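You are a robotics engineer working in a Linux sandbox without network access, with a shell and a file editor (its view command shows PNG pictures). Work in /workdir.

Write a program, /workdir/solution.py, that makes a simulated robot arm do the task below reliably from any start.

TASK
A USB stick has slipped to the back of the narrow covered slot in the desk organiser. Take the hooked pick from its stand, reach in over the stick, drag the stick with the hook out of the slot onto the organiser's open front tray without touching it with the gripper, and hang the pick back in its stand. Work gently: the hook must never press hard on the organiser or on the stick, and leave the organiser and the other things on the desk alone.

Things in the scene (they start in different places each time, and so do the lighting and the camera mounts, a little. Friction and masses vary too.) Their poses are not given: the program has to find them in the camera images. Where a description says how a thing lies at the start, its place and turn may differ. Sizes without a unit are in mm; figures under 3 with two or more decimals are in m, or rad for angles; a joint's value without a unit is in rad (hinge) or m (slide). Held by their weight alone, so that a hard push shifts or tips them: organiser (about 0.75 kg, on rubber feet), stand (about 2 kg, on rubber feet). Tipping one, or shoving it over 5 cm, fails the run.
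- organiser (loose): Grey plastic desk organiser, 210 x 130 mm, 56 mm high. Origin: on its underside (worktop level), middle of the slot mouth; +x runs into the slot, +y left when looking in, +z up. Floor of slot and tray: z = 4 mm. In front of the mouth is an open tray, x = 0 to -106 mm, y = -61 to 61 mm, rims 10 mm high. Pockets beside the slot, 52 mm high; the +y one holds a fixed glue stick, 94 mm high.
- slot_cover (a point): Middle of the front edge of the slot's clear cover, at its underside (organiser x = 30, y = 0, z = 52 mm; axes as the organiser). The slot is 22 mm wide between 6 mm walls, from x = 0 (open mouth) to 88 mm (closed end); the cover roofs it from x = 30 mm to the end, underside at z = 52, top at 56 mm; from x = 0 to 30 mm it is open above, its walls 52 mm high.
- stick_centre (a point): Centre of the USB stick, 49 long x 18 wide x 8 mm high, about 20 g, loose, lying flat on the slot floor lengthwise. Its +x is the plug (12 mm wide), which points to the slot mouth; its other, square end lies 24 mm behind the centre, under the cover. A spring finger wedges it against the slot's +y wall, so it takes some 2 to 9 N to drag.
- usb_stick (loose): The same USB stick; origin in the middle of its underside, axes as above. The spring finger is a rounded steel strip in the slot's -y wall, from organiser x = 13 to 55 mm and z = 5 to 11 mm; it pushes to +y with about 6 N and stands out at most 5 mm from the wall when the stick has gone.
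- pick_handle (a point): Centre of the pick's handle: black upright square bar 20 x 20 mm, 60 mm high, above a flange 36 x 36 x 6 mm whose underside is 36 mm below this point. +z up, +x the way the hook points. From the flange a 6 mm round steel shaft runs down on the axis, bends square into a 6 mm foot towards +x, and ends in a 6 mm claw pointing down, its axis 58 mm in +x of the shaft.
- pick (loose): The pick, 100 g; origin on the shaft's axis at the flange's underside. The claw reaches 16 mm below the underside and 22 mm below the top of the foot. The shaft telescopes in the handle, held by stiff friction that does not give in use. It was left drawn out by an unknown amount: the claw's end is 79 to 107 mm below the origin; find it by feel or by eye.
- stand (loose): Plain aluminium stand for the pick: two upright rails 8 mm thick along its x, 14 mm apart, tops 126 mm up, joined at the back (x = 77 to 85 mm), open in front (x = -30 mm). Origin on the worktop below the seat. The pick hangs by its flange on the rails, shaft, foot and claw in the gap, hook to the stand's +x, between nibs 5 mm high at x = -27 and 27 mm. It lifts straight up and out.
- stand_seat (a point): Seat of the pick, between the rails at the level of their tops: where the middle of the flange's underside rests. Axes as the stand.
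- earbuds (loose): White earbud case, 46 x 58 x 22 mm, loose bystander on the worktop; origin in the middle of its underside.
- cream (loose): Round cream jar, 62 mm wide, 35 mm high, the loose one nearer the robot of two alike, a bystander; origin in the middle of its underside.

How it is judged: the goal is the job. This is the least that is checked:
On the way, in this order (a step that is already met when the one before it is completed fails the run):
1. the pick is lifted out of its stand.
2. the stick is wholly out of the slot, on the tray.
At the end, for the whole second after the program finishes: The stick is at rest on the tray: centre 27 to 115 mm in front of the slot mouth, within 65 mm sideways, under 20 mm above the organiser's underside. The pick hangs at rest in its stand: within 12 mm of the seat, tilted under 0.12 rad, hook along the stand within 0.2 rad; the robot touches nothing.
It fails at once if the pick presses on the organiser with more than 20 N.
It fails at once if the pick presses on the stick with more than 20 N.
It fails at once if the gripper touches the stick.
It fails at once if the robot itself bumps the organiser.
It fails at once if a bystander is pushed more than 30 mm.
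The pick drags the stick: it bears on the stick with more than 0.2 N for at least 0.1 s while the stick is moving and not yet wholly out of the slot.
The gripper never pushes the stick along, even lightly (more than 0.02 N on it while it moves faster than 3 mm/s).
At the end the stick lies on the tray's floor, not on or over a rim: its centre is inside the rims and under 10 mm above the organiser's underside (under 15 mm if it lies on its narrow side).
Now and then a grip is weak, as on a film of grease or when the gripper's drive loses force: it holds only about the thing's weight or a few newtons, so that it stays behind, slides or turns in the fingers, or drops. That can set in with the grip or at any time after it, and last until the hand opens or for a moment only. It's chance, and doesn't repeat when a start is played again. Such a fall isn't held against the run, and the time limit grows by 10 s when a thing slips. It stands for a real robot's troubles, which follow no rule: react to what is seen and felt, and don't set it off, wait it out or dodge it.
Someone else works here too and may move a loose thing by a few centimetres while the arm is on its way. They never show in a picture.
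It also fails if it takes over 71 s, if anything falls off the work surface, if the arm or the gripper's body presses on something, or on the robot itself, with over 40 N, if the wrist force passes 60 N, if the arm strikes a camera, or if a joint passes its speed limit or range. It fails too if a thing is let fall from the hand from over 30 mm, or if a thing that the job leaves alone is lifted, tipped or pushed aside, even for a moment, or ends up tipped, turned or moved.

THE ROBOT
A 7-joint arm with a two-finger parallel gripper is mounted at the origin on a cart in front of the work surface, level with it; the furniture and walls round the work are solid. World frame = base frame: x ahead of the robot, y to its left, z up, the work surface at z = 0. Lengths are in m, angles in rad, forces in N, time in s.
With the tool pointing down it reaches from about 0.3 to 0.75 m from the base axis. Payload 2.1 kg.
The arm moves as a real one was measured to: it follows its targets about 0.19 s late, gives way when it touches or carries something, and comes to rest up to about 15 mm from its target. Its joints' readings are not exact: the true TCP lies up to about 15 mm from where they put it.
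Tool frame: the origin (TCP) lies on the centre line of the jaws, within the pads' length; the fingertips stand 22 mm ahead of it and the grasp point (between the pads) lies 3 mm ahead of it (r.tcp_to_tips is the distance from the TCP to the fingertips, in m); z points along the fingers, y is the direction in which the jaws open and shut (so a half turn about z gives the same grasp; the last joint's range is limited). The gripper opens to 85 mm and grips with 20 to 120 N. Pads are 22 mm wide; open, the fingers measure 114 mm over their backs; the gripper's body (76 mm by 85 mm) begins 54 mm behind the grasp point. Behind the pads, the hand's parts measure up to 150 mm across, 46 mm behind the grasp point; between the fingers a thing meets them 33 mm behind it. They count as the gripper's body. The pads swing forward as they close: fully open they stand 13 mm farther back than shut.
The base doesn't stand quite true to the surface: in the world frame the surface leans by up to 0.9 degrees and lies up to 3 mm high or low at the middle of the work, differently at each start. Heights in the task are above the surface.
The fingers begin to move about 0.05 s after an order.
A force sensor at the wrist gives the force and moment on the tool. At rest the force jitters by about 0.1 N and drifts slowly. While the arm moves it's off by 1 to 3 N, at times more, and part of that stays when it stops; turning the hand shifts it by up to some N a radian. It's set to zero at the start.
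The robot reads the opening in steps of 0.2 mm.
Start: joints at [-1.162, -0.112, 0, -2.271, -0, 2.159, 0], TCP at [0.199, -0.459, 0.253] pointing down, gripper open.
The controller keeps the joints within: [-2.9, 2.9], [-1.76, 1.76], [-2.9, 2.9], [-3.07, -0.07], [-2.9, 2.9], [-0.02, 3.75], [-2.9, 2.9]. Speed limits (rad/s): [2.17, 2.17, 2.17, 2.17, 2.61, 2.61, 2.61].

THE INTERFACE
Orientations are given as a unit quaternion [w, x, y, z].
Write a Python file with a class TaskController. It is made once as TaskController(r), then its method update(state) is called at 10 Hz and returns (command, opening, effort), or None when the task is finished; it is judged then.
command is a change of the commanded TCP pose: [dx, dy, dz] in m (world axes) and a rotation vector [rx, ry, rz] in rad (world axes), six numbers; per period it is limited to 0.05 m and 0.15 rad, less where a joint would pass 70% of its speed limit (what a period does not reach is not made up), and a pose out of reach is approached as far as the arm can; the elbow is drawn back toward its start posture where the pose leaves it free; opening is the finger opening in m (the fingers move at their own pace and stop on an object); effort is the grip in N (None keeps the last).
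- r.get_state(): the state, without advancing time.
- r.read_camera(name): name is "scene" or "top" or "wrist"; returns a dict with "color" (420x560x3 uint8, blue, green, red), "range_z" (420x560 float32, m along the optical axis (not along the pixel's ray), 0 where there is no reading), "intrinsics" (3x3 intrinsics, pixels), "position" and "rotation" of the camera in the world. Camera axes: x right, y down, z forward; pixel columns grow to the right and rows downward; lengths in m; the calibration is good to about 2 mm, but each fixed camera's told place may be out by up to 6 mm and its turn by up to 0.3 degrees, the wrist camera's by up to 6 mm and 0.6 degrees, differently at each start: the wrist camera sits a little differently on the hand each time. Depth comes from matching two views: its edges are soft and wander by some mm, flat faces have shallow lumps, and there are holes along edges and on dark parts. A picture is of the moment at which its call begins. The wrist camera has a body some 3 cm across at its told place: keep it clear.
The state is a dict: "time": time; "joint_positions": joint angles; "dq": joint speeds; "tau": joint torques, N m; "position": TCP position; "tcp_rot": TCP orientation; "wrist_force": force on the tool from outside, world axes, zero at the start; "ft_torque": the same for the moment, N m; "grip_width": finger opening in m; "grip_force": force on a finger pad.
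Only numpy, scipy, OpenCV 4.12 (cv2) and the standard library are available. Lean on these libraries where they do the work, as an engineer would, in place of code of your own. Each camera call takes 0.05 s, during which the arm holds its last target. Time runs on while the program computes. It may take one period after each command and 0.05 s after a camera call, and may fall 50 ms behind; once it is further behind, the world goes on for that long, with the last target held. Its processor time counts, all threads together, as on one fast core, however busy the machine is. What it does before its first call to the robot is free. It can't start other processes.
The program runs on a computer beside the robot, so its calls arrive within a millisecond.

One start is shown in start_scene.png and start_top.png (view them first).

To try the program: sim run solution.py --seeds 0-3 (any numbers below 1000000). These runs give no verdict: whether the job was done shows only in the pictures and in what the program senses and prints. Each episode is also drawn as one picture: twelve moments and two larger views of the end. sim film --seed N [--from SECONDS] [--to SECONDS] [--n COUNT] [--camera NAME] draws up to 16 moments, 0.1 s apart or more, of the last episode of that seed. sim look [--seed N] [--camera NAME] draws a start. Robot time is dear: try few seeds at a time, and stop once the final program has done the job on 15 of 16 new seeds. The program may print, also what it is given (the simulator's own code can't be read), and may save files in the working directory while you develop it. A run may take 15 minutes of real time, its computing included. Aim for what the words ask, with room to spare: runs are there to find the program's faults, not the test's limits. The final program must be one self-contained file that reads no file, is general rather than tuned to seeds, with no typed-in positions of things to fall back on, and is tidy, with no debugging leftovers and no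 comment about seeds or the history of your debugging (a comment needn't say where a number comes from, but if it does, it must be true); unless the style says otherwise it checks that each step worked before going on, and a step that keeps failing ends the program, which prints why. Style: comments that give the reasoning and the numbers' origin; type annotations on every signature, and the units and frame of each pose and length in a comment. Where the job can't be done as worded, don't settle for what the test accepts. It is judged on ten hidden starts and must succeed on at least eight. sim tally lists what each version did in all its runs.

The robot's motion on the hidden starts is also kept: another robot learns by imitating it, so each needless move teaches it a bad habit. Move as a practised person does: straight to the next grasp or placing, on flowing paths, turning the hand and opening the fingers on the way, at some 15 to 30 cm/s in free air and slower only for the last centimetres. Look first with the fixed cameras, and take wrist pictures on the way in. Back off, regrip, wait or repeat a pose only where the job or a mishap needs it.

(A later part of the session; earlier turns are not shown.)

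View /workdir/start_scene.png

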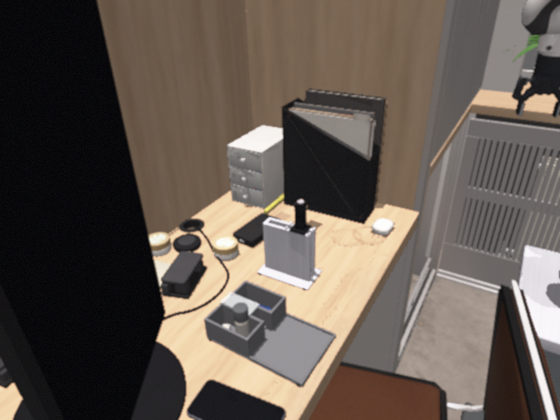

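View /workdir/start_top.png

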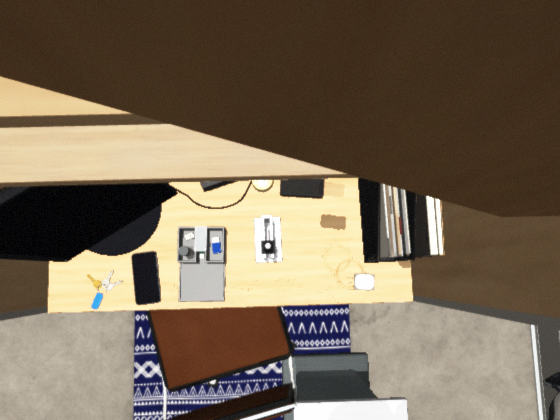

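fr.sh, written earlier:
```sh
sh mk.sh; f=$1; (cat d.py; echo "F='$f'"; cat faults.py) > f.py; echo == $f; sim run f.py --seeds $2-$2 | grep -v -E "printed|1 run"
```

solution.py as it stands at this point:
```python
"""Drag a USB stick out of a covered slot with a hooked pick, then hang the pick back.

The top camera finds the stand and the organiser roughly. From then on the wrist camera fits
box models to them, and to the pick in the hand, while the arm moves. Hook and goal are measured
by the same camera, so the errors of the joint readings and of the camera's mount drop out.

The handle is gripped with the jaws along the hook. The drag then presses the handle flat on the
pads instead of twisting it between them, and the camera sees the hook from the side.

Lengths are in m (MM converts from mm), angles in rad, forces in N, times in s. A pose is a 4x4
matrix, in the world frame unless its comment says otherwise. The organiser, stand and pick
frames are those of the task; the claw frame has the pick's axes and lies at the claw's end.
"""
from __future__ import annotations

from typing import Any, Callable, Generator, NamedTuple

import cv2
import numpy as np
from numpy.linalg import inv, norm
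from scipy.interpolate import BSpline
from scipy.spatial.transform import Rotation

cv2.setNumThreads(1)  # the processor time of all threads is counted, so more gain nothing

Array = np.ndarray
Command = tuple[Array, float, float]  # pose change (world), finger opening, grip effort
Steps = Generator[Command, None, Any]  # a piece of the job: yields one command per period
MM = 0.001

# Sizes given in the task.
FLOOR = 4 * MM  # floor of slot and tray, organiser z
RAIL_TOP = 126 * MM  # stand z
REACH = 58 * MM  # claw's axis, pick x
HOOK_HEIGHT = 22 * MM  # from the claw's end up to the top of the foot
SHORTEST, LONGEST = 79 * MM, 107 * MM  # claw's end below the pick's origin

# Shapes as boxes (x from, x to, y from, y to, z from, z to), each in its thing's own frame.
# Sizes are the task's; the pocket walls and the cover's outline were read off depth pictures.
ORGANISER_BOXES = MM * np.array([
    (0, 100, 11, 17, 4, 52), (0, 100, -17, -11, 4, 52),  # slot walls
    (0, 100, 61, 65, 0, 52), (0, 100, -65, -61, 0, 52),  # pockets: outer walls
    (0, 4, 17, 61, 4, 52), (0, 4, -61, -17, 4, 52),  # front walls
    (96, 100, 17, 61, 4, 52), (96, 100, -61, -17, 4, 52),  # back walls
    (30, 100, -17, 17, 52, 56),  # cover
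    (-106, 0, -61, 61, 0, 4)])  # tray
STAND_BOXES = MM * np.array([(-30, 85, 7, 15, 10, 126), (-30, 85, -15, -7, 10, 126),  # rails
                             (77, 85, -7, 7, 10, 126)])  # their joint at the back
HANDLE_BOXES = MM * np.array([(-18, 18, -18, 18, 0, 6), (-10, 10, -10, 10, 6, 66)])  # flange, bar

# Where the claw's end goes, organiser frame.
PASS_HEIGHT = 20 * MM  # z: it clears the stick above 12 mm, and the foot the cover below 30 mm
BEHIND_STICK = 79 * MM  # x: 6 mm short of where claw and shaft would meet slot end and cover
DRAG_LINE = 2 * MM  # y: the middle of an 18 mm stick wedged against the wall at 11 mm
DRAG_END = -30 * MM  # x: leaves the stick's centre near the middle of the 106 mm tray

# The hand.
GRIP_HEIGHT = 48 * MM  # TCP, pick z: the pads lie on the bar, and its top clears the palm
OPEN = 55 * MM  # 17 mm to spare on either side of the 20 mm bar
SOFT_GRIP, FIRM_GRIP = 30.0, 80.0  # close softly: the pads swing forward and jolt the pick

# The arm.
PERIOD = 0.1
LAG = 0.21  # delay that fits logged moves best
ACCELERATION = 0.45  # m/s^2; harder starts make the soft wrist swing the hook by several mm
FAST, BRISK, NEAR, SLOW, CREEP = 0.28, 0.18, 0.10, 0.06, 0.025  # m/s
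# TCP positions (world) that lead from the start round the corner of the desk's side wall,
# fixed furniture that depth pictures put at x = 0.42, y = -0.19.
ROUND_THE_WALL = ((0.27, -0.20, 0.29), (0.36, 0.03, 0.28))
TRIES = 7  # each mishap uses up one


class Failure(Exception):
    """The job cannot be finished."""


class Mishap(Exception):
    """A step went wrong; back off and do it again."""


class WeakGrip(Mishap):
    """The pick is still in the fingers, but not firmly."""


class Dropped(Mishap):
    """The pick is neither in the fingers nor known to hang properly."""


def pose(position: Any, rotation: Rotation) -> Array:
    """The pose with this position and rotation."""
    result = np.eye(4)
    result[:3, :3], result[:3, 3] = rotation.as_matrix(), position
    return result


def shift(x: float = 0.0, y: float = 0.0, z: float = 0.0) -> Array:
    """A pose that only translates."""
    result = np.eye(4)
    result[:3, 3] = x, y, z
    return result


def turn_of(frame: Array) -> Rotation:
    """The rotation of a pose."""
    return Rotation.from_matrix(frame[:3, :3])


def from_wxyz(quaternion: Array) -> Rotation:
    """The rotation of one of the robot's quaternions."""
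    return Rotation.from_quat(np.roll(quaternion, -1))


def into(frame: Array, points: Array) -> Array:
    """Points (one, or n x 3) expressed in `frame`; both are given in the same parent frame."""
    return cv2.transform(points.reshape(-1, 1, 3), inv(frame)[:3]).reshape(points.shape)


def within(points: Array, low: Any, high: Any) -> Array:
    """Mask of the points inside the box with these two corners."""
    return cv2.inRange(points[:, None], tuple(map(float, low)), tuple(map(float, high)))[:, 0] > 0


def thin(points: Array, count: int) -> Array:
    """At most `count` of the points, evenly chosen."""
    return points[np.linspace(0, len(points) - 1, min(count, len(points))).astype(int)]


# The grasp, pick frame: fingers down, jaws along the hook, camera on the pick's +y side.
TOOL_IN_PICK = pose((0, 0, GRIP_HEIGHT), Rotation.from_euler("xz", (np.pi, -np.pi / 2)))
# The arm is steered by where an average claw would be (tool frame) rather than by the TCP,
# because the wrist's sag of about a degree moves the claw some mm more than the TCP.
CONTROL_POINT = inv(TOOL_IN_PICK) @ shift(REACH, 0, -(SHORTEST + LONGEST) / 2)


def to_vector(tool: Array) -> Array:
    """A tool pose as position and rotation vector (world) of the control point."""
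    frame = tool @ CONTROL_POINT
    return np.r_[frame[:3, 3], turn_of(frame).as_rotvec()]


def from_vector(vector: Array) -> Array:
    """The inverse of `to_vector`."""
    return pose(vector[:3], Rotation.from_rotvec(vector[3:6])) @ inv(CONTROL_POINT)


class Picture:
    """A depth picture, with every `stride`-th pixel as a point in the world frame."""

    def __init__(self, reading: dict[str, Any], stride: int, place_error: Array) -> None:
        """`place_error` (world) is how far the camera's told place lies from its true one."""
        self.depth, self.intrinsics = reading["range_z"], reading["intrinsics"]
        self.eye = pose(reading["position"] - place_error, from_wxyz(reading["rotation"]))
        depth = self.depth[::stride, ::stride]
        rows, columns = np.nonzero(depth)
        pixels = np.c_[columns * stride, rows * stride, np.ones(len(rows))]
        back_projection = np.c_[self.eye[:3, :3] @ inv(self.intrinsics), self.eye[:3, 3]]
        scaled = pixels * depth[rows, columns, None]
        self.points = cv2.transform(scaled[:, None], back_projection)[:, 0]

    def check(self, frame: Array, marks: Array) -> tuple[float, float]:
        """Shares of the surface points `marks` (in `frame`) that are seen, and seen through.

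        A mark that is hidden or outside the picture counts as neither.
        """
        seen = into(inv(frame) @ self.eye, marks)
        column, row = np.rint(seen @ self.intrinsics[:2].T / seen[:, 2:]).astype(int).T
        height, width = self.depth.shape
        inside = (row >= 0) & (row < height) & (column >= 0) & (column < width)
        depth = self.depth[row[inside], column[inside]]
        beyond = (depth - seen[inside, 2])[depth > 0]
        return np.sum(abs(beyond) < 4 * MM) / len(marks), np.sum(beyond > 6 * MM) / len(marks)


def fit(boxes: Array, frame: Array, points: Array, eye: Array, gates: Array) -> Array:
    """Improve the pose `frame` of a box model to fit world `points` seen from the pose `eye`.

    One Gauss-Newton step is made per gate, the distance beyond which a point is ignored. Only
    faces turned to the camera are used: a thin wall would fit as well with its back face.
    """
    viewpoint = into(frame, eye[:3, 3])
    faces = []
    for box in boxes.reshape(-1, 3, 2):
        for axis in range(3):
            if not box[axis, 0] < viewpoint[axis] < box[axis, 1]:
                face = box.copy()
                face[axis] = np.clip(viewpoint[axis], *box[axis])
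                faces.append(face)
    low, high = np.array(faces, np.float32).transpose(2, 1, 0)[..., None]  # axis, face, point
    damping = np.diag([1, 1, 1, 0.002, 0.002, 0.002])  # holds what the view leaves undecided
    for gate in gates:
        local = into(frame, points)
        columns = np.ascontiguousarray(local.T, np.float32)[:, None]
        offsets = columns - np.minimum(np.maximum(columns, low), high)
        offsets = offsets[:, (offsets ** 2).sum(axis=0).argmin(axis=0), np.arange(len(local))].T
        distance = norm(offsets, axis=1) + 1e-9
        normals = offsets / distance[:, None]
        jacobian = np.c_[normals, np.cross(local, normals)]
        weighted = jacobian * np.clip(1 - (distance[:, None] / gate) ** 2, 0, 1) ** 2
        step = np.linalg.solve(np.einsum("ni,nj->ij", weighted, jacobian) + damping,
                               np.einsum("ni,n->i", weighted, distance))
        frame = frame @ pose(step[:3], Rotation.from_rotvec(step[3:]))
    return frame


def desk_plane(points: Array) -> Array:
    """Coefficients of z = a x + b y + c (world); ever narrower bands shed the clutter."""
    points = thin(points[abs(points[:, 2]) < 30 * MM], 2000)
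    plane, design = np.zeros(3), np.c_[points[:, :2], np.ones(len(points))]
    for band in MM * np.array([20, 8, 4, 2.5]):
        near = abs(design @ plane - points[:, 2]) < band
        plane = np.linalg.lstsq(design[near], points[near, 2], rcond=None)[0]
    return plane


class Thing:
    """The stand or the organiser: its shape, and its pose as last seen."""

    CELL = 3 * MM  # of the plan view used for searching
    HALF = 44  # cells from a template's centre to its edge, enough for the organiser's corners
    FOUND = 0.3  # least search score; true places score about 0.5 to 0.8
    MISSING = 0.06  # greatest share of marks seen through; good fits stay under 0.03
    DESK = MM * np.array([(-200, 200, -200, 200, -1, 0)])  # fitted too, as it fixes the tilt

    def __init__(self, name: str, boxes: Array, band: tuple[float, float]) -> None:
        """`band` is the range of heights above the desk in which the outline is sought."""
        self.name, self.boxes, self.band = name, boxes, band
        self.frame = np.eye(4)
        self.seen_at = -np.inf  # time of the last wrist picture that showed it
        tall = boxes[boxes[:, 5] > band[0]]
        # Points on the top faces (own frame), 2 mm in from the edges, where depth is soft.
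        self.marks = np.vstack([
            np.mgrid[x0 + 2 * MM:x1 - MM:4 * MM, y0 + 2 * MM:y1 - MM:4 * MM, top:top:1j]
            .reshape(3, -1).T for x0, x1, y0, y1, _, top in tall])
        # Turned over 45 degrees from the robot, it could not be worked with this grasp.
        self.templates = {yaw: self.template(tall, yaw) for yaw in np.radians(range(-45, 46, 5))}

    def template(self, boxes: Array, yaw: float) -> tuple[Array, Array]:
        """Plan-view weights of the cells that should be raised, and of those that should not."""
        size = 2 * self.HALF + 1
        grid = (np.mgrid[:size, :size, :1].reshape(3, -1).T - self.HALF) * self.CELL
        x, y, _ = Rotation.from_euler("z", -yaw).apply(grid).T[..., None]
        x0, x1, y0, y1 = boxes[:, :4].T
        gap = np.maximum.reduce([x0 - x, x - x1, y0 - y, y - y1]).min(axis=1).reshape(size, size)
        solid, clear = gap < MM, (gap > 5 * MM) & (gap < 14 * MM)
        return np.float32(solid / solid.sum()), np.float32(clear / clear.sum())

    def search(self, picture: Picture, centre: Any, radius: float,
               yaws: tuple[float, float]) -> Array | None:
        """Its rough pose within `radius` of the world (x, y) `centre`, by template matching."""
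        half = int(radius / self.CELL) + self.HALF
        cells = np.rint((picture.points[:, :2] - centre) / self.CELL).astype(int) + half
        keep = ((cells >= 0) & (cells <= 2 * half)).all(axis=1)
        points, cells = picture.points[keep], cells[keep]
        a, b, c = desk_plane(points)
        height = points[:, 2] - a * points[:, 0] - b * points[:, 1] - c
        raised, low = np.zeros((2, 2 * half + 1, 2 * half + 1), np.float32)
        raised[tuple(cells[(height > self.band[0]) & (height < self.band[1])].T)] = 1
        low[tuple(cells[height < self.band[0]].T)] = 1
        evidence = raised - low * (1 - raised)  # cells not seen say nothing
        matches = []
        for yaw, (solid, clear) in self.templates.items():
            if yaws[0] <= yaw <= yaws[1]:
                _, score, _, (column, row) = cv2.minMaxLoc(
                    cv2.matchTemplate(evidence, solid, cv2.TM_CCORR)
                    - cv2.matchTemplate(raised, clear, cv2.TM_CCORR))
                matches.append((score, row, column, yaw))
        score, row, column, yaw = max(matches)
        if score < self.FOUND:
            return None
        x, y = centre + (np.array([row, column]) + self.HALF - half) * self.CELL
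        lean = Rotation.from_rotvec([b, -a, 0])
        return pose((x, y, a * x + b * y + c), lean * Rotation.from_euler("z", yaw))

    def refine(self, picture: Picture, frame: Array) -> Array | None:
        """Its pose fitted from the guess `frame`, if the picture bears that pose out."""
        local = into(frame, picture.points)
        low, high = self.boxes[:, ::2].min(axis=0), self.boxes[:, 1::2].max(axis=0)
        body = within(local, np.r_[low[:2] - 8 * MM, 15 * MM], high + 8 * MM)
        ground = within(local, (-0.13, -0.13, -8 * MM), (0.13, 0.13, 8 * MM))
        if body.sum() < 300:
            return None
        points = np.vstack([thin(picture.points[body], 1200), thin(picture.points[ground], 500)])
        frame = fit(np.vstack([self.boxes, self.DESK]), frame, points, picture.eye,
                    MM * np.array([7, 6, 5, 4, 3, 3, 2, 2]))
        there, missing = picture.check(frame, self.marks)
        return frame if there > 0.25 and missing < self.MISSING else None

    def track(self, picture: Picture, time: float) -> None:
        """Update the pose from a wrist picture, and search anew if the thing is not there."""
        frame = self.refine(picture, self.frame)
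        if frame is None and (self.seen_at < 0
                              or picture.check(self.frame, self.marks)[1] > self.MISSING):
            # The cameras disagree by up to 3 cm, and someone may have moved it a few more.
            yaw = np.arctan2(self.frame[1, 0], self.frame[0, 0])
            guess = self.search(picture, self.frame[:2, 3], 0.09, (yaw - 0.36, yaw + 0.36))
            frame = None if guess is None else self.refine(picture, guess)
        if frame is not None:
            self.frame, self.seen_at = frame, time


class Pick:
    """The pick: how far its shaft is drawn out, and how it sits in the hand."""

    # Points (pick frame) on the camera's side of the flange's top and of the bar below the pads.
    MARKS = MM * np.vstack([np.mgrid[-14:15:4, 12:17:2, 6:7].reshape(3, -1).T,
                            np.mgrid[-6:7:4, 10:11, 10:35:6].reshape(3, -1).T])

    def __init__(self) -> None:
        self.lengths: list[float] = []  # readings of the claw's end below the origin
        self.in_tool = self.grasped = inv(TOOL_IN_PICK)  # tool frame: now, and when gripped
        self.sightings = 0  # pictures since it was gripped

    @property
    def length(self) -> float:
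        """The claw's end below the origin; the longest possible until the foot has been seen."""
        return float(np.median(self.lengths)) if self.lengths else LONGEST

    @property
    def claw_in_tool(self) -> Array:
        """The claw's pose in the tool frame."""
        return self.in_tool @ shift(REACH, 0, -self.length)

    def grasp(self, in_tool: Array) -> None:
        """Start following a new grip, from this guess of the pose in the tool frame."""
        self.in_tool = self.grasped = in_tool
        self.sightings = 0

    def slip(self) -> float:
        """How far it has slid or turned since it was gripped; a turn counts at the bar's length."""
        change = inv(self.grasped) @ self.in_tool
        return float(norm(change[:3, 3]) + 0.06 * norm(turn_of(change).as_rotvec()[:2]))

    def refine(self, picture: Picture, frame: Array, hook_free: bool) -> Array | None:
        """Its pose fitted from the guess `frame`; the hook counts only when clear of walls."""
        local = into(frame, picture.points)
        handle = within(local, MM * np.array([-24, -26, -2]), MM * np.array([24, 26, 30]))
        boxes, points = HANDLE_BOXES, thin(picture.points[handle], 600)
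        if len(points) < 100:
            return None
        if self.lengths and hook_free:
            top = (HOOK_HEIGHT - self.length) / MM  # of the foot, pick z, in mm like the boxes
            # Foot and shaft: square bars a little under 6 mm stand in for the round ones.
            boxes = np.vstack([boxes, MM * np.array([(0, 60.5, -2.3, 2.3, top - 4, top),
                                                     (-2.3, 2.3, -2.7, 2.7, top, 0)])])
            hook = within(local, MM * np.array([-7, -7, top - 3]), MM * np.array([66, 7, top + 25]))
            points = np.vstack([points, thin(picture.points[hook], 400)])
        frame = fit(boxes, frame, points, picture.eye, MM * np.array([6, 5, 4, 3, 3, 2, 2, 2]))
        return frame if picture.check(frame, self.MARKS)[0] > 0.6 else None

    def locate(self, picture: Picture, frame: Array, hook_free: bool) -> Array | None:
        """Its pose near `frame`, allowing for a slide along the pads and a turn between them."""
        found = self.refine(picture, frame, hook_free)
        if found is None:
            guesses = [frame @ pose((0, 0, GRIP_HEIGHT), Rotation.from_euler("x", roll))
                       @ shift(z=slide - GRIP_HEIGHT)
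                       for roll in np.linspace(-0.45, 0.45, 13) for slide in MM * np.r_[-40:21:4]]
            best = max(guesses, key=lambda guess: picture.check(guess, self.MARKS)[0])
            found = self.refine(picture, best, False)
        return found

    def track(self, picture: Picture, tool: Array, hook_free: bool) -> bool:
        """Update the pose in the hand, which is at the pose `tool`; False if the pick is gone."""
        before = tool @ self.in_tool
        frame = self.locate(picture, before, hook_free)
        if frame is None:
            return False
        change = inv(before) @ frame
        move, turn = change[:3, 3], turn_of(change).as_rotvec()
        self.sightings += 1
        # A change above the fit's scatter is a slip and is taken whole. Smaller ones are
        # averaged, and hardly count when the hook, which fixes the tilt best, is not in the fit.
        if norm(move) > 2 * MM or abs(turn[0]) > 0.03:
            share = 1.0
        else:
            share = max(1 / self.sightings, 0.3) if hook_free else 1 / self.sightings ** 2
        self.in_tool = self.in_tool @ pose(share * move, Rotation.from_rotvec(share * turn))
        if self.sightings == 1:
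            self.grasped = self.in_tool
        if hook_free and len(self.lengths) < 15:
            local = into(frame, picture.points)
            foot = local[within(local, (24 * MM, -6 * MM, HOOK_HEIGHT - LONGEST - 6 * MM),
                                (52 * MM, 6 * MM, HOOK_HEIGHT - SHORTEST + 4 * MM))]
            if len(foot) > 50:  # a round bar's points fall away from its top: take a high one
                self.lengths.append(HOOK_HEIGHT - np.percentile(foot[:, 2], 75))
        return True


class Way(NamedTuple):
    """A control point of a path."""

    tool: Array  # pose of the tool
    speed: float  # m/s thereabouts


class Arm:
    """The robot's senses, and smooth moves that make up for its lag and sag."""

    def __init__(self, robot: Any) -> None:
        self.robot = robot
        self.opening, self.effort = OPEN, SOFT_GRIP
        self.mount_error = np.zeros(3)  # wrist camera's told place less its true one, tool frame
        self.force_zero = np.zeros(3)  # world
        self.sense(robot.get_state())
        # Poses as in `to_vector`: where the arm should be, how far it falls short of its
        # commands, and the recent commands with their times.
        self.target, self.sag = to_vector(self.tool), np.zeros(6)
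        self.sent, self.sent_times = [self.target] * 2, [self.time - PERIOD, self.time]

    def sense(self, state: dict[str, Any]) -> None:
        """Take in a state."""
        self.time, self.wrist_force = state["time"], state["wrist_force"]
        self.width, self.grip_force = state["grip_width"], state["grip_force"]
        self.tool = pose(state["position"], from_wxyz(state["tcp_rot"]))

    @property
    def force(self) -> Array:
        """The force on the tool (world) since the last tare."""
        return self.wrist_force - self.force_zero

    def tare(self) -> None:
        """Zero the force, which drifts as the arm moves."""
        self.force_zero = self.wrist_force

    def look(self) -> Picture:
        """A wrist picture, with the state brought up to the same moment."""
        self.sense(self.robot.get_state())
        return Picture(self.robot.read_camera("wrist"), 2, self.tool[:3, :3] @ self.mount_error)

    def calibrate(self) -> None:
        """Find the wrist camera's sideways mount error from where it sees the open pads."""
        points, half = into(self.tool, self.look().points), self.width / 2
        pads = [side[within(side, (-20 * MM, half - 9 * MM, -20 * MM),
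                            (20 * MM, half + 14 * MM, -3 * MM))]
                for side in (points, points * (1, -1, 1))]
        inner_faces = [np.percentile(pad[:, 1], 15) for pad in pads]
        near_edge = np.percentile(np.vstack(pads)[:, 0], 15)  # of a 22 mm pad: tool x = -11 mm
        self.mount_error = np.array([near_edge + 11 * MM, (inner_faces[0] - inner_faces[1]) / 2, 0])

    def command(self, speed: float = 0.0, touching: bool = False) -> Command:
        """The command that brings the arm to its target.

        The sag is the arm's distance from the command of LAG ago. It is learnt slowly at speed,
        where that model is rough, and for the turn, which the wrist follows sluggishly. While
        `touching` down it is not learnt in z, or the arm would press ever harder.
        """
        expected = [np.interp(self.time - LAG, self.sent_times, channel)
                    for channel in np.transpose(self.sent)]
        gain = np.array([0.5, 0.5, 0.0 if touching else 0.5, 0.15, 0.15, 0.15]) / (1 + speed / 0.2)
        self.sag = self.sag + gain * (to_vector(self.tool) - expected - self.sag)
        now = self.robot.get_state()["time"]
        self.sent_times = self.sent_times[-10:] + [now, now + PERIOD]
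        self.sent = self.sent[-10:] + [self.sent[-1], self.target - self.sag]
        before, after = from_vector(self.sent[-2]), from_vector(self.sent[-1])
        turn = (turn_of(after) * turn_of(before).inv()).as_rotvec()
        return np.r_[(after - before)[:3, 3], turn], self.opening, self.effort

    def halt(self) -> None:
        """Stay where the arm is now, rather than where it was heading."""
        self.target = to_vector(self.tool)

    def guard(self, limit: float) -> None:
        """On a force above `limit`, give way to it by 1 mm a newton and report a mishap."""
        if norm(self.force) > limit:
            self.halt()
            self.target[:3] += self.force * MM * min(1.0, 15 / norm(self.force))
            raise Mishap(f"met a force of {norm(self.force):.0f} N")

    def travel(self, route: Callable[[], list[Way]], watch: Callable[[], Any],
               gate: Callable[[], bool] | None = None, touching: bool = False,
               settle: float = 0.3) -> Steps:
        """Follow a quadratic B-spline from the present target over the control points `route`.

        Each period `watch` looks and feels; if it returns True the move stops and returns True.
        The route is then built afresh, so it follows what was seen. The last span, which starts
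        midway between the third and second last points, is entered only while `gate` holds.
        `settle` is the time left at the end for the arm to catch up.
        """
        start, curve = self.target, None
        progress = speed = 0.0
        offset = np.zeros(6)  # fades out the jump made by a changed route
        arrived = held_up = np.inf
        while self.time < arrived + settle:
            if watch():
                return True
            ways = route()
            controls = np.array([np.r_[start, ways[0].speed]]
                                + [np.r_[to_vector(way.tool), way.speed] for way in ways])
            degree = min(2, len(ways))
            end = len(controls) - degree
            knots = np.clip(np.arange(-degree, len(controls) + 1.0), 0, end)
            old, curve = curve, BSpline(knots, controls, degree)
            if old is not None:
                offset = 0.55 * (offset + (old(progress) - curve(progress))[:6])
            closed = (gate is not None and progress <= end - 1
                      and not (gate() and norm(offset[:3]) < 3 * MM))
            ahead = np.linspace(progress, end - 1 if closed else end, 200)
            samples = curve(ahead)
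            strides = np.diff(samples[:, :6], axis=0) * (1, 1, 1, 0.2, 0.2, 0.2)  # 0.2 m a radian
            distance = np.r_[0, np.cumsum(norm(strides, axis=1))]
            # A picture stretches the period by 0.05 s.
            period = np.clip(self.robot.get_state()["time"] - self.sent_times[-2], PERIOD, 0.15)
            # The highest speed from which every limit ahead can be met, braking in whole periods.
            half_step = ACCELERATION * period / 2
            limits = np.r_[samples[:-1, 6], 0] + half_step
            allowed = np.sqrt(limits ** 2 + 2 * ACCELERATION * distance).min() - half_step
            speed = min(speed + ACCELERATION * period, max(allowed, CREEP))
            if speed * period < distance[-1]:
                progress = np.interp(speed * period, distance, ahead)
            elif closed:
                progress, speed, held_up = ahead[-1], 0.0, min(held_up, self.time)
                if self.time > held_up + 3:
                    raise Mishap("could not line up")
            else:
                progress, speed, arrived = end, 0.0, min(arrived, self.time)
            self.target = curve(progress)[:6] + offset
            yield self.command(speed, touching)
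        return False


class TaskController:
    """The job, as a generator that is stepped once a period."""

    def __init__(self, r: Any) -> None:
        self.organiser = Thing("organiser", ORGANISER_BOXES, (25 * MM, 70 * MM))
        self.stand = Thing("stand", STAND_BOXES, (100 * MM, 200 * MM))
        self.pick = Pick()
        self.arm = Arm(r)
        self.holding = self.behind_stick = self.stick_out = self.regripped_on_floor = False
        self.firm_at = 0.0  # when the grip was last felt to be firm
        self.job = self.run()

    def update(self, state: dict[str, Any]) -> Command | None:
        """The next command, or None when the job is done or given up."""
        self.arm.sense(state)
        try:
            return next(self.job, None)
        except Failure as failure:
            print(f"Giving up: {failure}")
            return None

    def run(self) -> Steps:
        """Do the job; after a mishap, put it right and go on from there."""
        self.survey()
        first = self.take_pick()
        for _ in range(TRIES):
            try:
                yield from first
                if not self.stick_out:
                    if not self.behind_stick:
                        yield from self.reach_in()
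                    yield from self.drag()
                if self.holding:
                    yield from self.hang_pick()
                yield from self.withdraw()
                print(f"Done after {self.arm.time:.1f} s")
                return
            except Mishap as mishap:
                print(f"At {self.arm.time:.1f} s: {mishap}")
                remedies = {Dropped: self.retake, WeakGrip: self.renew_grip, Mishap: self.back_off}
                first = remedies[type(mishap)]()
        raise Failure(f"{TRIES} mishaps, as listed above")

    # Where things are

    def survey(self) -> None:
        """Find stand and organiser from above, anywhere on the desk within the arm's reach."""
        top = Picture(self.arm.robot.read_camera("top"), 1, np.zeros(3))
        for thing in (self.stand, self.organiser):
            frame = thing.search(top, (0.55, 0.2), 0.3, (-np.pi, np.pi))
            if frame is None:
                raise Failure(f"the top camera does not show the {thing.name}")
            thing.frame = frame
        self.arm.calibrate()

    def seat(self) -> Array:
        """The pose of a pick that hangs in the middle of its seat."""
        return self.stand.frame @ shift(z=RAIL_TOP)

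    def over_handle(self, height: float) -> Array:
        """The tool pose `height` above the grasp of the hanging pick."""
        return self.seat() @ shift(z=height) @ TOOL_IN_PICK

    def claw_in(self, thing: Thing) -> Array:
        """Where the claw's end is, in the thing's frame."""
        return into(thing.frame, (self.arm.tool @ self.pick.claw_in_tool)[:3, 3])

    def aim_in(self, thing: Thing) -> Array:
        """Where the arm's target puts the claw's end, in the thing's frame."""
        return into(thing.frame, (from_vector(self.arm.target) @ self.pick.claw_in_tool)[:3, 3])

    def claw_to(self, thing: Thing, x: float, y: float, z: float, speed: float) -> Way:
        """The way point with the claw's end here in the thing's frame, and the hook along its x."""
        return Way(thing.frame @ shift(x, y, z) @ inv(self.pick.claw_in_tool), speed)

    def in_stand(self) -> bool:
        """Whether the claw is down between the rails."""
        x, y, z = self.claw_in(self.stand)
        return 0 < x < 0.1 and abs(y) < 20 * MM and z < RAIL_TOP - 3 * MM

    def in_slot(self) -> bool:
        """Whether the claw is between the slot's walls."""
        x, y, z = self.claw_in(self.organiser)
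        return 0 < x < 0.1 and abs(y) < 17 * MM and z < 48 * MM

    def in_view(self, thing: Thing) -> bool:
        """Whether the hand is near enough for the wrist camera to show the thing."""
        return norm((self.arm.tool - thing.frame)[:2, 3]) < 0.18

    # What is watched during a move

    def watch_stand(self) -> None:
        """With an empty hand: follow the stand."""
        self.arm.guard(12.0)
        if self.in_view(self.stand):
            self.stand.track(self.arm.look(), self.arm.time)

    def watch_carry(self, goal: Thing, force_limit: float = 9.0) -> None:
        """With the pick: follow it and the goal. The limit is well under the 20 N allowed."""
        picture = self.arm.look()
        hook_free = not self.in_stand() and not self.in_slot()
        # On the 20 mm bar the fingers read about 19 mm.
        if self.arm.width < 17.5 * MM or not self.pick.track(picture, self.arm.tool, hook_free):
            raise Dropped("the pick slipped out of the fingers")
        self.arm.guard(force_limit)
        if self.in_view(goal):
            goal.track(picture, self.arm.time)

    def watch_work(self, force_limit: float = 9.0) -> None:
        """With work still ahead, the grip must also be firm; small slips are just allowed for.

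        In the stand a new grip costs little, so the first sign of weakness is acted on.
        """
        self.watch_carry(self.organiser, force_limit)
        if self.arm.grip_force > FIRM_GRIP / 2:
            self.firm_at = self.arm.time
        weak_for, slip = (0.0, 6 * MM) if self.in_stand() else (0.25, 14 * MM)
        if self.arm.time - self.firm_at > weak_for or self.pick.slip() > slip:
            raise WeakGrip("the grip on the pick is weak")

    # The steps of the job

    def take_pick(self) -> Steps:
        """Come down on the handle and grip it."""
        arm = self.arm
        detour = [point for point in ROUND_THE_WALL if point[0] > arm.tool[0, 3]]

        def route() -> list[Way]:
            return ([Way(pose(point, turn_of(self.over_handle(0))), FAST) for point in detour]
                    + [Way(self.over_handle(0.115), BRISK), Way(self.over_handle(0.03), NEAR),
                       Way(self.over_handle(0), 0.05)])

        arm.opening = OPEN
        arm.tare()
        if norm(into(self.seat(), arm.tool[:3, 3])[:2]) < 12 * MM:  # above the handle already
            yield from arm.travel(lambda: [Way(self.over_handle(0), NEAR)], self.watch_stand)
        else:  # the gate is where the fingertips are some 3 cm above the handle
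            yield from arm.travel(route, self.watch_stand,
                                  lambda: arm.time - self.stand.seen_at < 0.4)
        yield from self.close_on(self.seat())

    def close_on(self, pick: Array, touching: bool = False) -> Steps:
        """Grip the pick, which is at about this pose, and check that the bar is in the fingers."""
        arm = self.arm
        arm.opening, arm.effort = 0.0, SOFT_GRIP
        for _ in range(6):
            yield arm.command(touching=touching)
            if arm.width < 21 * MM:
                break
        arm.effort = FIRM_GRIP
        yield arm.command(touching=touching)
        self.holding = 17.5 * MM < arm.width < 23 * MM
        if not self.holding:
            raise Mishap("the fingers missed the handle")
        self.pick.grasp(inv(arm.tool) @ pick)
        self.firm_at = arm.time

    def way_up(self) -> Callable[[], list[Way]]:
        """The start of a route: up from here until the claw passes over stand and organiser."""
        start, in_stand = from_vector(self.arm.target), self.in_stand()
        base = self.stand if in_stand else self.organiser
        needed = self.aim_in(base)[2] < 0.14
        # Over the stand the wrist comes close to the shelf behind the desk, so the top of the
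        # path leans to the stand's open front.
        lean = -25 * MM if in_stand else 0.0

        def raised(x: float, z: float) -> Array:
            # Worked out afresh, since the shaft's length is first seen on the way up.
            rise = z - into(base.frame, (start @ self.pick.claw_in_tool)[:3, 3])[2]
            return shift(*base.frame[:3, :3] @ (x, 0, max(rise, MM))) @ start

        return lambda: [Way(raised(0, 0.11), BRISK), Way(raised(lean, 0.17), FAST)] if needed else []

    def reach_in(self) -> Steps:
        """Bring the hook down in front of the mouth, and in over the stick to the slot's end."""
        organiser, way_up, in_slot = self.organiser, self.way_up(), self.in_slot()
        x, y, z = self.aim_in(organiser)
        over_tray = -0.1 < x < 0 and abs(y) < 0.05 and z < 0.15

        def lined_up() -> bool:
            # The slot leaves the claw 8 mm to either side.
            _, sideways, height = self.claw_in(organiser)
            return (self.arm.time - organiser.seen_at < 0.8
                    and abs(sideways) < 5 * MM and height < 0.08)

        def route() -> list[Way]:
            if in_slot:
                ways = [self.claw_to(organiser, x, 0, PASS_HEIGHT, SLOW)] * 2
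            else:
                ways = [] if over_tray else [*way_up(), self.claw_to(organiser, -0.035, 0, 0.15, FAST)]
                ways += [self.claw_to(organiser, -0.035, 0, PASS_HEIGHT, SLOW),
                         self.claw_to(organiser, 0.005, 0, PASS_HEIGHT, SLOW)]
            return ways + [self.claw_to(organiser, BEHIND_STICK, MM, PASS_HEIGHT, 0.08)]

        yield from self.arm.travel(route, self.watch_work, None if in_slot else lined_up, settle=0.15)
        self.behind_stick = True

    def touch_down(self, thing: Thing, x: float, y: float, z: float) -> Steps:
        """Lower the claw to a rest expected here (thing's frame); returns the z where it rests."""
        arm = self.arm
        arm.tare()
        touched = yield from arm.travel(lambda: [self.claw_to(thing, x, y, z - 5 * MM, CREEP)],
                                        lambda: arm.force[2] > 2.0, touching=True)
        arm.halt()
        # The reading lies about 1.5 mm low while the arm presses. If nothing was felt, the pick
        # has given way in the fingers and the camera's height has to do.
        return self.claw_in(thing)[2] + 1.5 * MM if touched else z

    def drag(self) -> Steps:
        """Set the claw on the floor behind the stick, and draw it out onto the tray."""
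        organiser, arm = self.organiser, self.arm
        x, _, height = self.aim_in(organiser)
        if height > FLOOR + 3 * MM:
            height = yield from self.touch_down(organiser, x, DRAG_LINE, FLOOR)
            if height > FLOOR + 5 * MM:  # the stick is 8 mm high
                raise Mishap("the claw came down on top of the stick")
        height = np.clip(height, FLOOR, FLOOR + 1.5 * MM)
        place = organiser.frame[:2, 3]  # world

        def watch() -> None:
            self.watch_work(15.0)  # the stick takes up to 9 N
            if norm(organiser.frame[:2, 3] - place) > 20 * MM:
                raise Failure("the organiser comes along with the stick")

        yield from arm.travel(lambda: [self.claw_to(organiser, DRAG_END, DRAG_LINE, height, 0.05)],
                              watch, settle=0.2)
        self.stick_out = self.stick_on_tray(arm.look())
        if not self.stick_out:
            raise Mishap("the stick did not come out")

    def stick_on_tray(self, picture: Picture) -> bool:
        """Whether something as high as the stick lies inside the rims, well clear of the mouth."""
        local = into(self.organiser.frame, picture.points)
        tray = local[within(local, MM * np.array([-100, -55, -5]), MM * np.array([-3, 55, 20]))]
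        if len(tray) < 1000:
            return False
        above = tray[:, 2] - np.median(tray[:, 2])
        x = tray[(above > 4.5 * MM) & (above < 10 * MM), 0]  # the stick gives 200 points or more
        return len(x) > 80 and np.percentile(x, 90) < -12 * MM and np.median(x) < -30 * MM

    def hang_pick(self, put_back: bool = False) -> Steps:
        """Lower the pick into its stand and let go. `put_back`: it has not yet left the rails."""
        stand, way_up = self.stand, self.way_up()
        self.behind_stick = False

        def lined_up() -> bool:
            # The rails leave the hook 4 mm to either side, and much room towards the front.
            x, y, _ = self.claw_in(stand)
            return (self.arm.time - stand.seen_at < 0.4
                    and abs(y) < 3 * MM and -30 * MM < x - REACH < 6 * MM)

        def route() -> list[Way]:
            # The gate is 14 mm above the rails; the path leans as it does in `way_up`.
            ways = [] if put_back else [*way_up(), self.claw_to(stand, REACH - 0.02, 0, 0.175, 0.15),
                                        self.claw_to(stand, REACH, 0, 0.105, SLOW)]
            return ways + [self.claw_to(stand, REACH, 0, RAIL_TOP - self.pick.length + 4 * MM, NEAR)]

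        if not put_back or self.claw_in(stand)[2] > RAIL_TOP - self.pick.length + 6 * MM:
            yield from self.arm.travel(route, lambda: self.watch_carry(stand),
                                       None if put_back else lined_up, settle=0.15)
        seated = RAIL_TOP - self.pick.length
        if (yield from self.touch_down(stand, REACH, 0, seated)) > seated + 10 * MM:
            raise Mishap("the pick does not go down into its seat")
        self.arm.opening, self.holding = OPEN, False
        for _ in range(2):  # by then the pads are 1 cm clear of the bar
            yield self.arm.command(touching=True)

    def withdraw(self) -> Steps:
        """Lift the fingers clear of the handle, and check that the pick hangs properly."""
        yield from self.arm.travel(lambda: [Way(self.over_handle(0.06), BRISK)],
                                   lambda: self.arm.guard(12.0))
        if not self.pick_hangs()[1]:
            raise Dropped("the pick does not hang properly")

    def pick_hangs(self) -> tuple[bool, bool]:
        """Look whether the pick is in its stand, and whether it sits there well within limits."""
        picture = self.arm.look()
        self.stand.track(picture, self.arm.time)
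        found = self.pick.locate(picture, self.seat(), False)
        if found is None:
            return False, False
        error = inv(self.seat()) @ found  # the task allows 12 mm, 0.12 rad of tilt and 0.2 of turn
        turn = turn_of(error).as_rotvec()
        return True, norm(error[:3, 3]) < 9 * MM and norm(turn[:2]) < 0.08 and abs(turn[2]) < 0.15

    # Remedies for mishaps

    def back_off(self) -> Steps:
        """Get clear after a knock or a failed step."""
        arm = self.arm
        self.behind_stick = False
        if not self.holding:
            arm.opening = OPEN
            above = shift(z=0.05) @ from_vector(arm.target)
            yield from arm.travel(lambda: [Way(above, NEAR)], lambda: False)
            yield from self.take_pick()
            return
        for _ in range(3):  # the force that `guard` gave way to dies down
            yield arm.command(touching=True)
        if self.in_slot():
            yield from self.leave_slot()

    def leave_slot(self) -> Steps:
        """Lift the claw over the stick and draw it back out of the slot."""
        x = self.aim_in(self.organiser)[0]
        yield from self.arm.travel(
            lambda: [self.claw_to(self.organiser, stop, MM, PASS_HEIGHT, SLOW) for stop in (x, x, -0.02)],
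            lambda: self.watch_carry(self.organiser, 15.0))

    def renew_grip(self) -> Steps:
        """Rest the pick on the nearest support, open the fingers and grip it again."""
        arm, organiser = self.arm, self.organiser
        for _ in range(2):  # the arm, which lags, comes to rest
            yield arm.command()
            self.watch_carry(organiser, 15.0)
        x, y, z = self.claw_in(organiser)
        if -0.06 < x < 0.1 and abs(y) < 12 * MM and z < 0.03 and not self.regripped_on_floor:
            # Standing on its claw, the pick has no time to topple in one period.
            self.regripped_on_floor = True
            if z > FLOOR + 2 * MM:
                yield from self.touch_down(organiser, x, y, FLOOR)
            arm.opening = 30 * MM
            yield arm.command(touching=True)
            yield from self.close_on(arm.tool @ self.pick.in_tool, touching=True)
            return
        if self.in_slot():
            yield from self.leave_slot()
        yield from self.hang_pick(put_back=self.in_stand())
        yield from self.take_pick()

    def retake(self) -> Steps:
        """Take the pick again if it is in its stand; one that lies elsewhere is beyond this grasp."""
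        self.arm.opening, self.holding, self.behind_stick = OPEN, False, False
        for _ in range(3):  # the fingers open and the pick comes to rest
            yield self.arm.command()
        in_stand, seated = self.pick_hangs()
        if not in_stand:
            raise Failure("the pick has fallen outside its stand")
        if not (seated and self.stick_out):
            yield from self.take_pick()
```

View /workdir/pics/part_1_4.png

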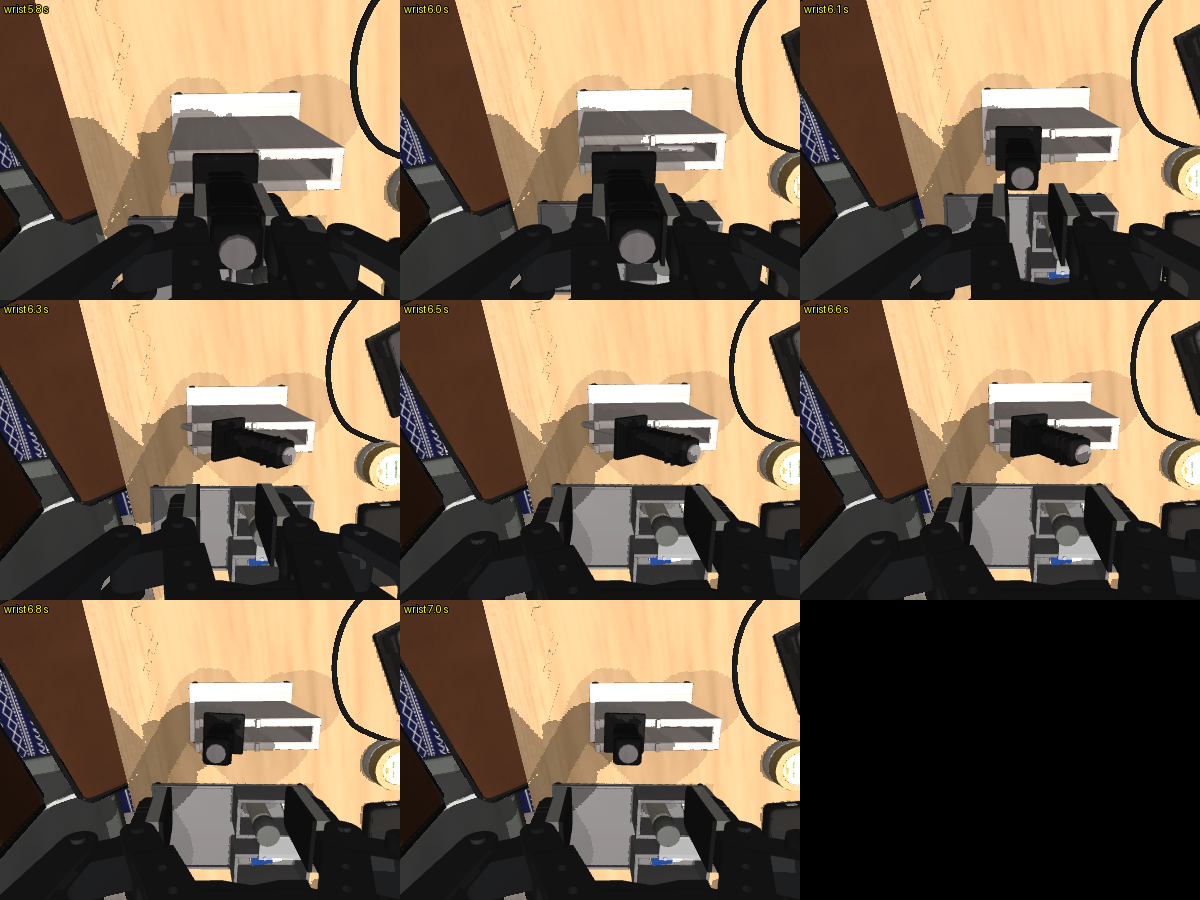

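```bash
cd /workdir; python3 - <<'E'
s=open('solution.py').read()
def rep(a,b):
    global s
    assert s.count(a)==1,a
    s=s.replace(a,b)
rep('''    def touch_down(self, thing: Thing, x: float, y: float, z: float) -> Steps:
''','''    def touch_down(self, thing: Thing, x: float, y: float, z: float,
                   watch: Callable[[], None]) -> Steps:
''')
rep('''lambda: arm.force[2] > 2.0, touching=True)''','''lambda: watch() or arm.force[2] > 2.0, touching=True)''')
rep("x, DRAG_LINE, FLOOR)","x, DRAG_LINE, FLOOR, self.watch_work)")
rep('''        if (yield from self.touch_down(stand, REACH, 0, seated)) > seated + 10 * MM:''','''        rest = yield from self.touch_down(stand, REACH, 0, seated, lambda: self.watch_carry(stand))
        if rest > seated + 10 * MM:''')
rep('''self.touch_down(organiser, x, y, FLOOR)''','''self.touch_down(organiser, x, y, FLOOR, lambda: self.watch_carry(organiser))''')
a=s.index("        if not self.pick_hangs()[1]:");b=s.index("    # Remedies for")
s=s[:a]+'''        if not (self.find_hanging_pick() and self.hangs_properly()):
            raise Dropped("the pick does not hang properly")

    def find_hanging_pick(self) -> bool:
        """Look for the pick in its stand: in the seat, or else tilted with its flange on a nib."""
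        picture = self.arm.look()
        self.stand.track(picture, self.arm.time)
        on_nibs = [self.seat() @ pose((side * x, 0, 2.5 * MM), Rotation.from_euler("y", -side * 0.14))
                   for x in (10 * MM, 17 * MM) for side in (-1, 1)]
        for guess in (self.seat(), *on_nibs):
            found = self.pick.refine(picture, guess, False)
            if found is not None:
                self.hanging = inv(self.seat()) @ found
                return True
        return False

    def hangs_properly(self) -> bool:
        """Whether it was found well within the task's 12 mm, 0.12 rad of tilt and 0.2 of turn."""
        turn = turn_of(self.hanging).as_rotvec()
        return norm(self.hanging[:3, 3]) < 9 * MM and norm(turn[:2]) < 0.08 and abs(turn[2]) < 0.15

'''+s[b:]
a=s.index("        for _ in range(3):  # the fingers open")
s=s[:a]+'''        # A pick that has fallen into the stand swings for a second or so.
        deadline, sightings = self.arm.time + 3.0, 0
        while sightings < 3:
            if self.arm.time > deadline:
                raise Failure("the pick has fallen outside its stand")
            yield self.arm.command()
            sightings = sightings + 1 if self.find_hanging_pick() else 0
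        if not (self.stick_out and self.hangs_properly()):
            yield from self.take_pick()
'''
rep('''        return self.seat() @ shift(z=height) @ TOOL_IN_PICK''','''        x, y, _ = (self.hanging @ TOOL_IN_PICK)[:3, 3]
        return self.seat() @ shift(x, y, height) @ TOOL_IN_PICK''')
rep("        self.firm_at = 0.0 ","        self.hanging = np.eye(4)  # the pick's pose in the seat's frame when it is in the stand\n        self.firm_at = 0.0 ")
rep("norm(into(self.seat(), arm.tool[:3, 3])[:2]) < 12 * MM:  # above the handle already","norm((arm.tool - self.over_handle(0))[:2, 3]) < 12 * MM:  # above the handle already")
rep("self.close_on(self.seat())","self.close_on(self.over_handle(0) @ inv(TOOL_IN_PICK))")
rep("        self.arm.opening, self.holding = OPEN, False\n","        self.arm.opening, self.holding, self.hanging = OPEN, False, np.eye(4)\n")
open('solution.py','w').write(s)
E
sh fr.sh A 4; sh fr.sh C 6; sh fr.sh E 8; sh fr.sh F 9; sh fr.sh G 10; sh fr.sh H 11; python3 summ.py 6
```

```text
== A
seed 4: ran (19.04 s, 0.24 s of it while the program computed)
  peaks (forces smoothed over 0.04 s; joint_speed as a share of its limit): {'wrist_N': 11.74, 'joint_speed': 0.36}
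    inject 5.9917
    At 6.1 s: the grip on the pick is weak
    At 6.3 s: the pick slipped out of the fingers
    At 9.3 s: the fingers missed the handle
    At 11.3 s: the fingers missed the handle
    At 13.6 s: the fingers missed the handle
    At 15.7 s: the fingers missed the handle
    At 17.7 s: the fingers missed the handle
    Giving up: 7 mishaps, as listed above
    data/r_544_182.pkl
seed 4 drawn, picture: /workdir/pics/film_45_4.png
== C
seed 6: ran (19.9 s, 0.25 s of it while the program computed)
  peaks (forces smoothed over 0.04 s; joint_speed as a share of its limit): {'wrist_N': 4.18, 'joint_speed': 0.36}
    inject 9.0583
    At 9.4 s: the grip on the pick is weak
    Done after 18.4 s
    data/r_556_116.pkl
seed 6 drawn, picture: /workdir/pics/film_46_6.png
== E
seed 8: ran (18.28 s, 0.23 s of it while the program computed)
  peaks (forces smoothed over 0.04 s; joint_speed as a share of its limit): {'wrist_N': 4.45, 'joint_speed': 0.37}
    inject 15.4833
    At 15.8 s: the pick slipped out of the fingers
    Done after 16.8 s
    data/r_550_050.pkl
seed 8 drawn, picture: /workdir/pics/film_47_8.png
== F
seed 9: ran (20.22 s, 0.42 s of it while the program computed)
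  peaks (forces smoothed over 0.04 s; joint_speed as a share of its limit): {'wrist_N': 4.09, 'joint_speed': 0.41}
    Done after 18.6 s
    data/r_577_398.pkl
seed 9 drawn, picture: /workdir/pics/film_48_9.png
== G
seed 10: ran (19.03 s, 0.23 s of it while the program computed)
  peaks (forces smoothed over 0.04 s; joint_speed as a share of its limit): {'wrist_N': 3.4, 'joint_speed': 0.33}
    Done after 17.6 s
    data/r_559_095.pkl
seed 10 drawn, picture: /workdir/pics/film_49_10.png
== H
seed 11: ran (33.69 s, 0.49 s of it while the program computed)
  peaks (forces smoothed over 0.04 s; joint_speed as a share of its limit): {'wrist_N': 11.67, 'joint_speed': 0.36}
    At 10.0 s: the claw came down on top of the stick
    At 14.7 s: the claw came down on top of the stick
    At 18.9 s: the claw came down on top of the stick
    At 24.1 s: the claw came down on top of the stick
    At 29.2 s: the claw came down on top of the stick
    At 31.7 s: met a force of 10 N
    At 32.0 s: met a force of 11 N
    Giving up: 7 mishaps, as listed above
    data/r_553_155.pkl
seed 11 drawn, picture: /workdir/pics/film_50_11.png
data/r_544_182.pkl T17.7 L107 orgmove 0 stdmove [2.2 2.8 0.5] first [18.8 -6.3] 0
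hang entry [61.8  5.9] y -4.0 5.9 pick [ 0.4  0.4  0.1  0.2  0.2  0.7 77.9] range [ 0.   0.   0.1  0.   0.   0.1 78. ]
data/r_556_116.pkl T18.4 L103 orgmove [3.  2.7 1. ] stdmove [2.9 3.5 0.5] first [10.5  0.1] [10.   5.4]
   slot x 86.0 y -0.5 5.5 z 24.3 Fx 4.2 hang entry [49.5 -4. ] y -4.0 -0.5 pick [ 0.   0.2  0.9 -0.2  0.3  0.2 78. ] range [ 2.1  0.6 21.4  1.9  2.1  1.1 83.2]
data/r_550_050.pkl T16.8 L96 orgmove [3.6 4.4 0.6] stdmove [9.7 3.9 0.4] first [5.5 0.1] [15.7 -2.6]
   slot x 80.1 y 0.0 2.1 z 24.5 Fx 5.3 hang entry [47.2 -3.7] y -4.0 -0.3 pick [ 0.1  0.5  0.7 -0.3  0.1 -0.5 78. ] range [ 0.3  0.4  5.8  0.8  0.6  0.6 78.6]
data/r_577_398.pkl T18.6 L87 orgmove [4.4 4.5 0.6] stdmove [40.  14.1  9. ] first [ 3.8 -3. ] [ 7.3 -4.4]
   slot x 80.3 y -0.9 7.1 z 24.9 Fx 4.9 hang entry [53.4 -0.3] y -1.0 -0.1 pick [ 0.1  1.8 -0.  -1.1  0.1 -0.1 78. ] range [0.3 0.1 0.2 0.5 0.6 0.3 0.6]
data/r_559_095.pkl T17.6 L83 orgmove [3.  3.3 0.7] stdmove [2.4 4.2 0.4] first [ 5.7 -7.8] [ 8.6 -3.5]
   slot x 79.7 y -3.9 3.8 z 24.7 Fx 4.2 hang entry [55.1  3.4] y -0.3 3.4 pick [-0.2  0.7 -0.  -1.1  0.8 -0.3 78. ] range [0.4 0.4 0.2 1.1 0.2 0.4 0.7]
data/r_553_155.pkl T32.0 L102 orgmove [82.1 63.9  2.6] stdmove [2.2 2.9 0.5] first [26.5 -1.7] [24.2  3.7]
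   slot x 85.7 y -0.7 10.1 z 31.2 Fx 6.1 pick [ 0.2 -1.9  0.2  0.  -0.3 -0.5 78. ] range [0.6 1.2 0.3 2.1 1.2 1.4 1.8]
```

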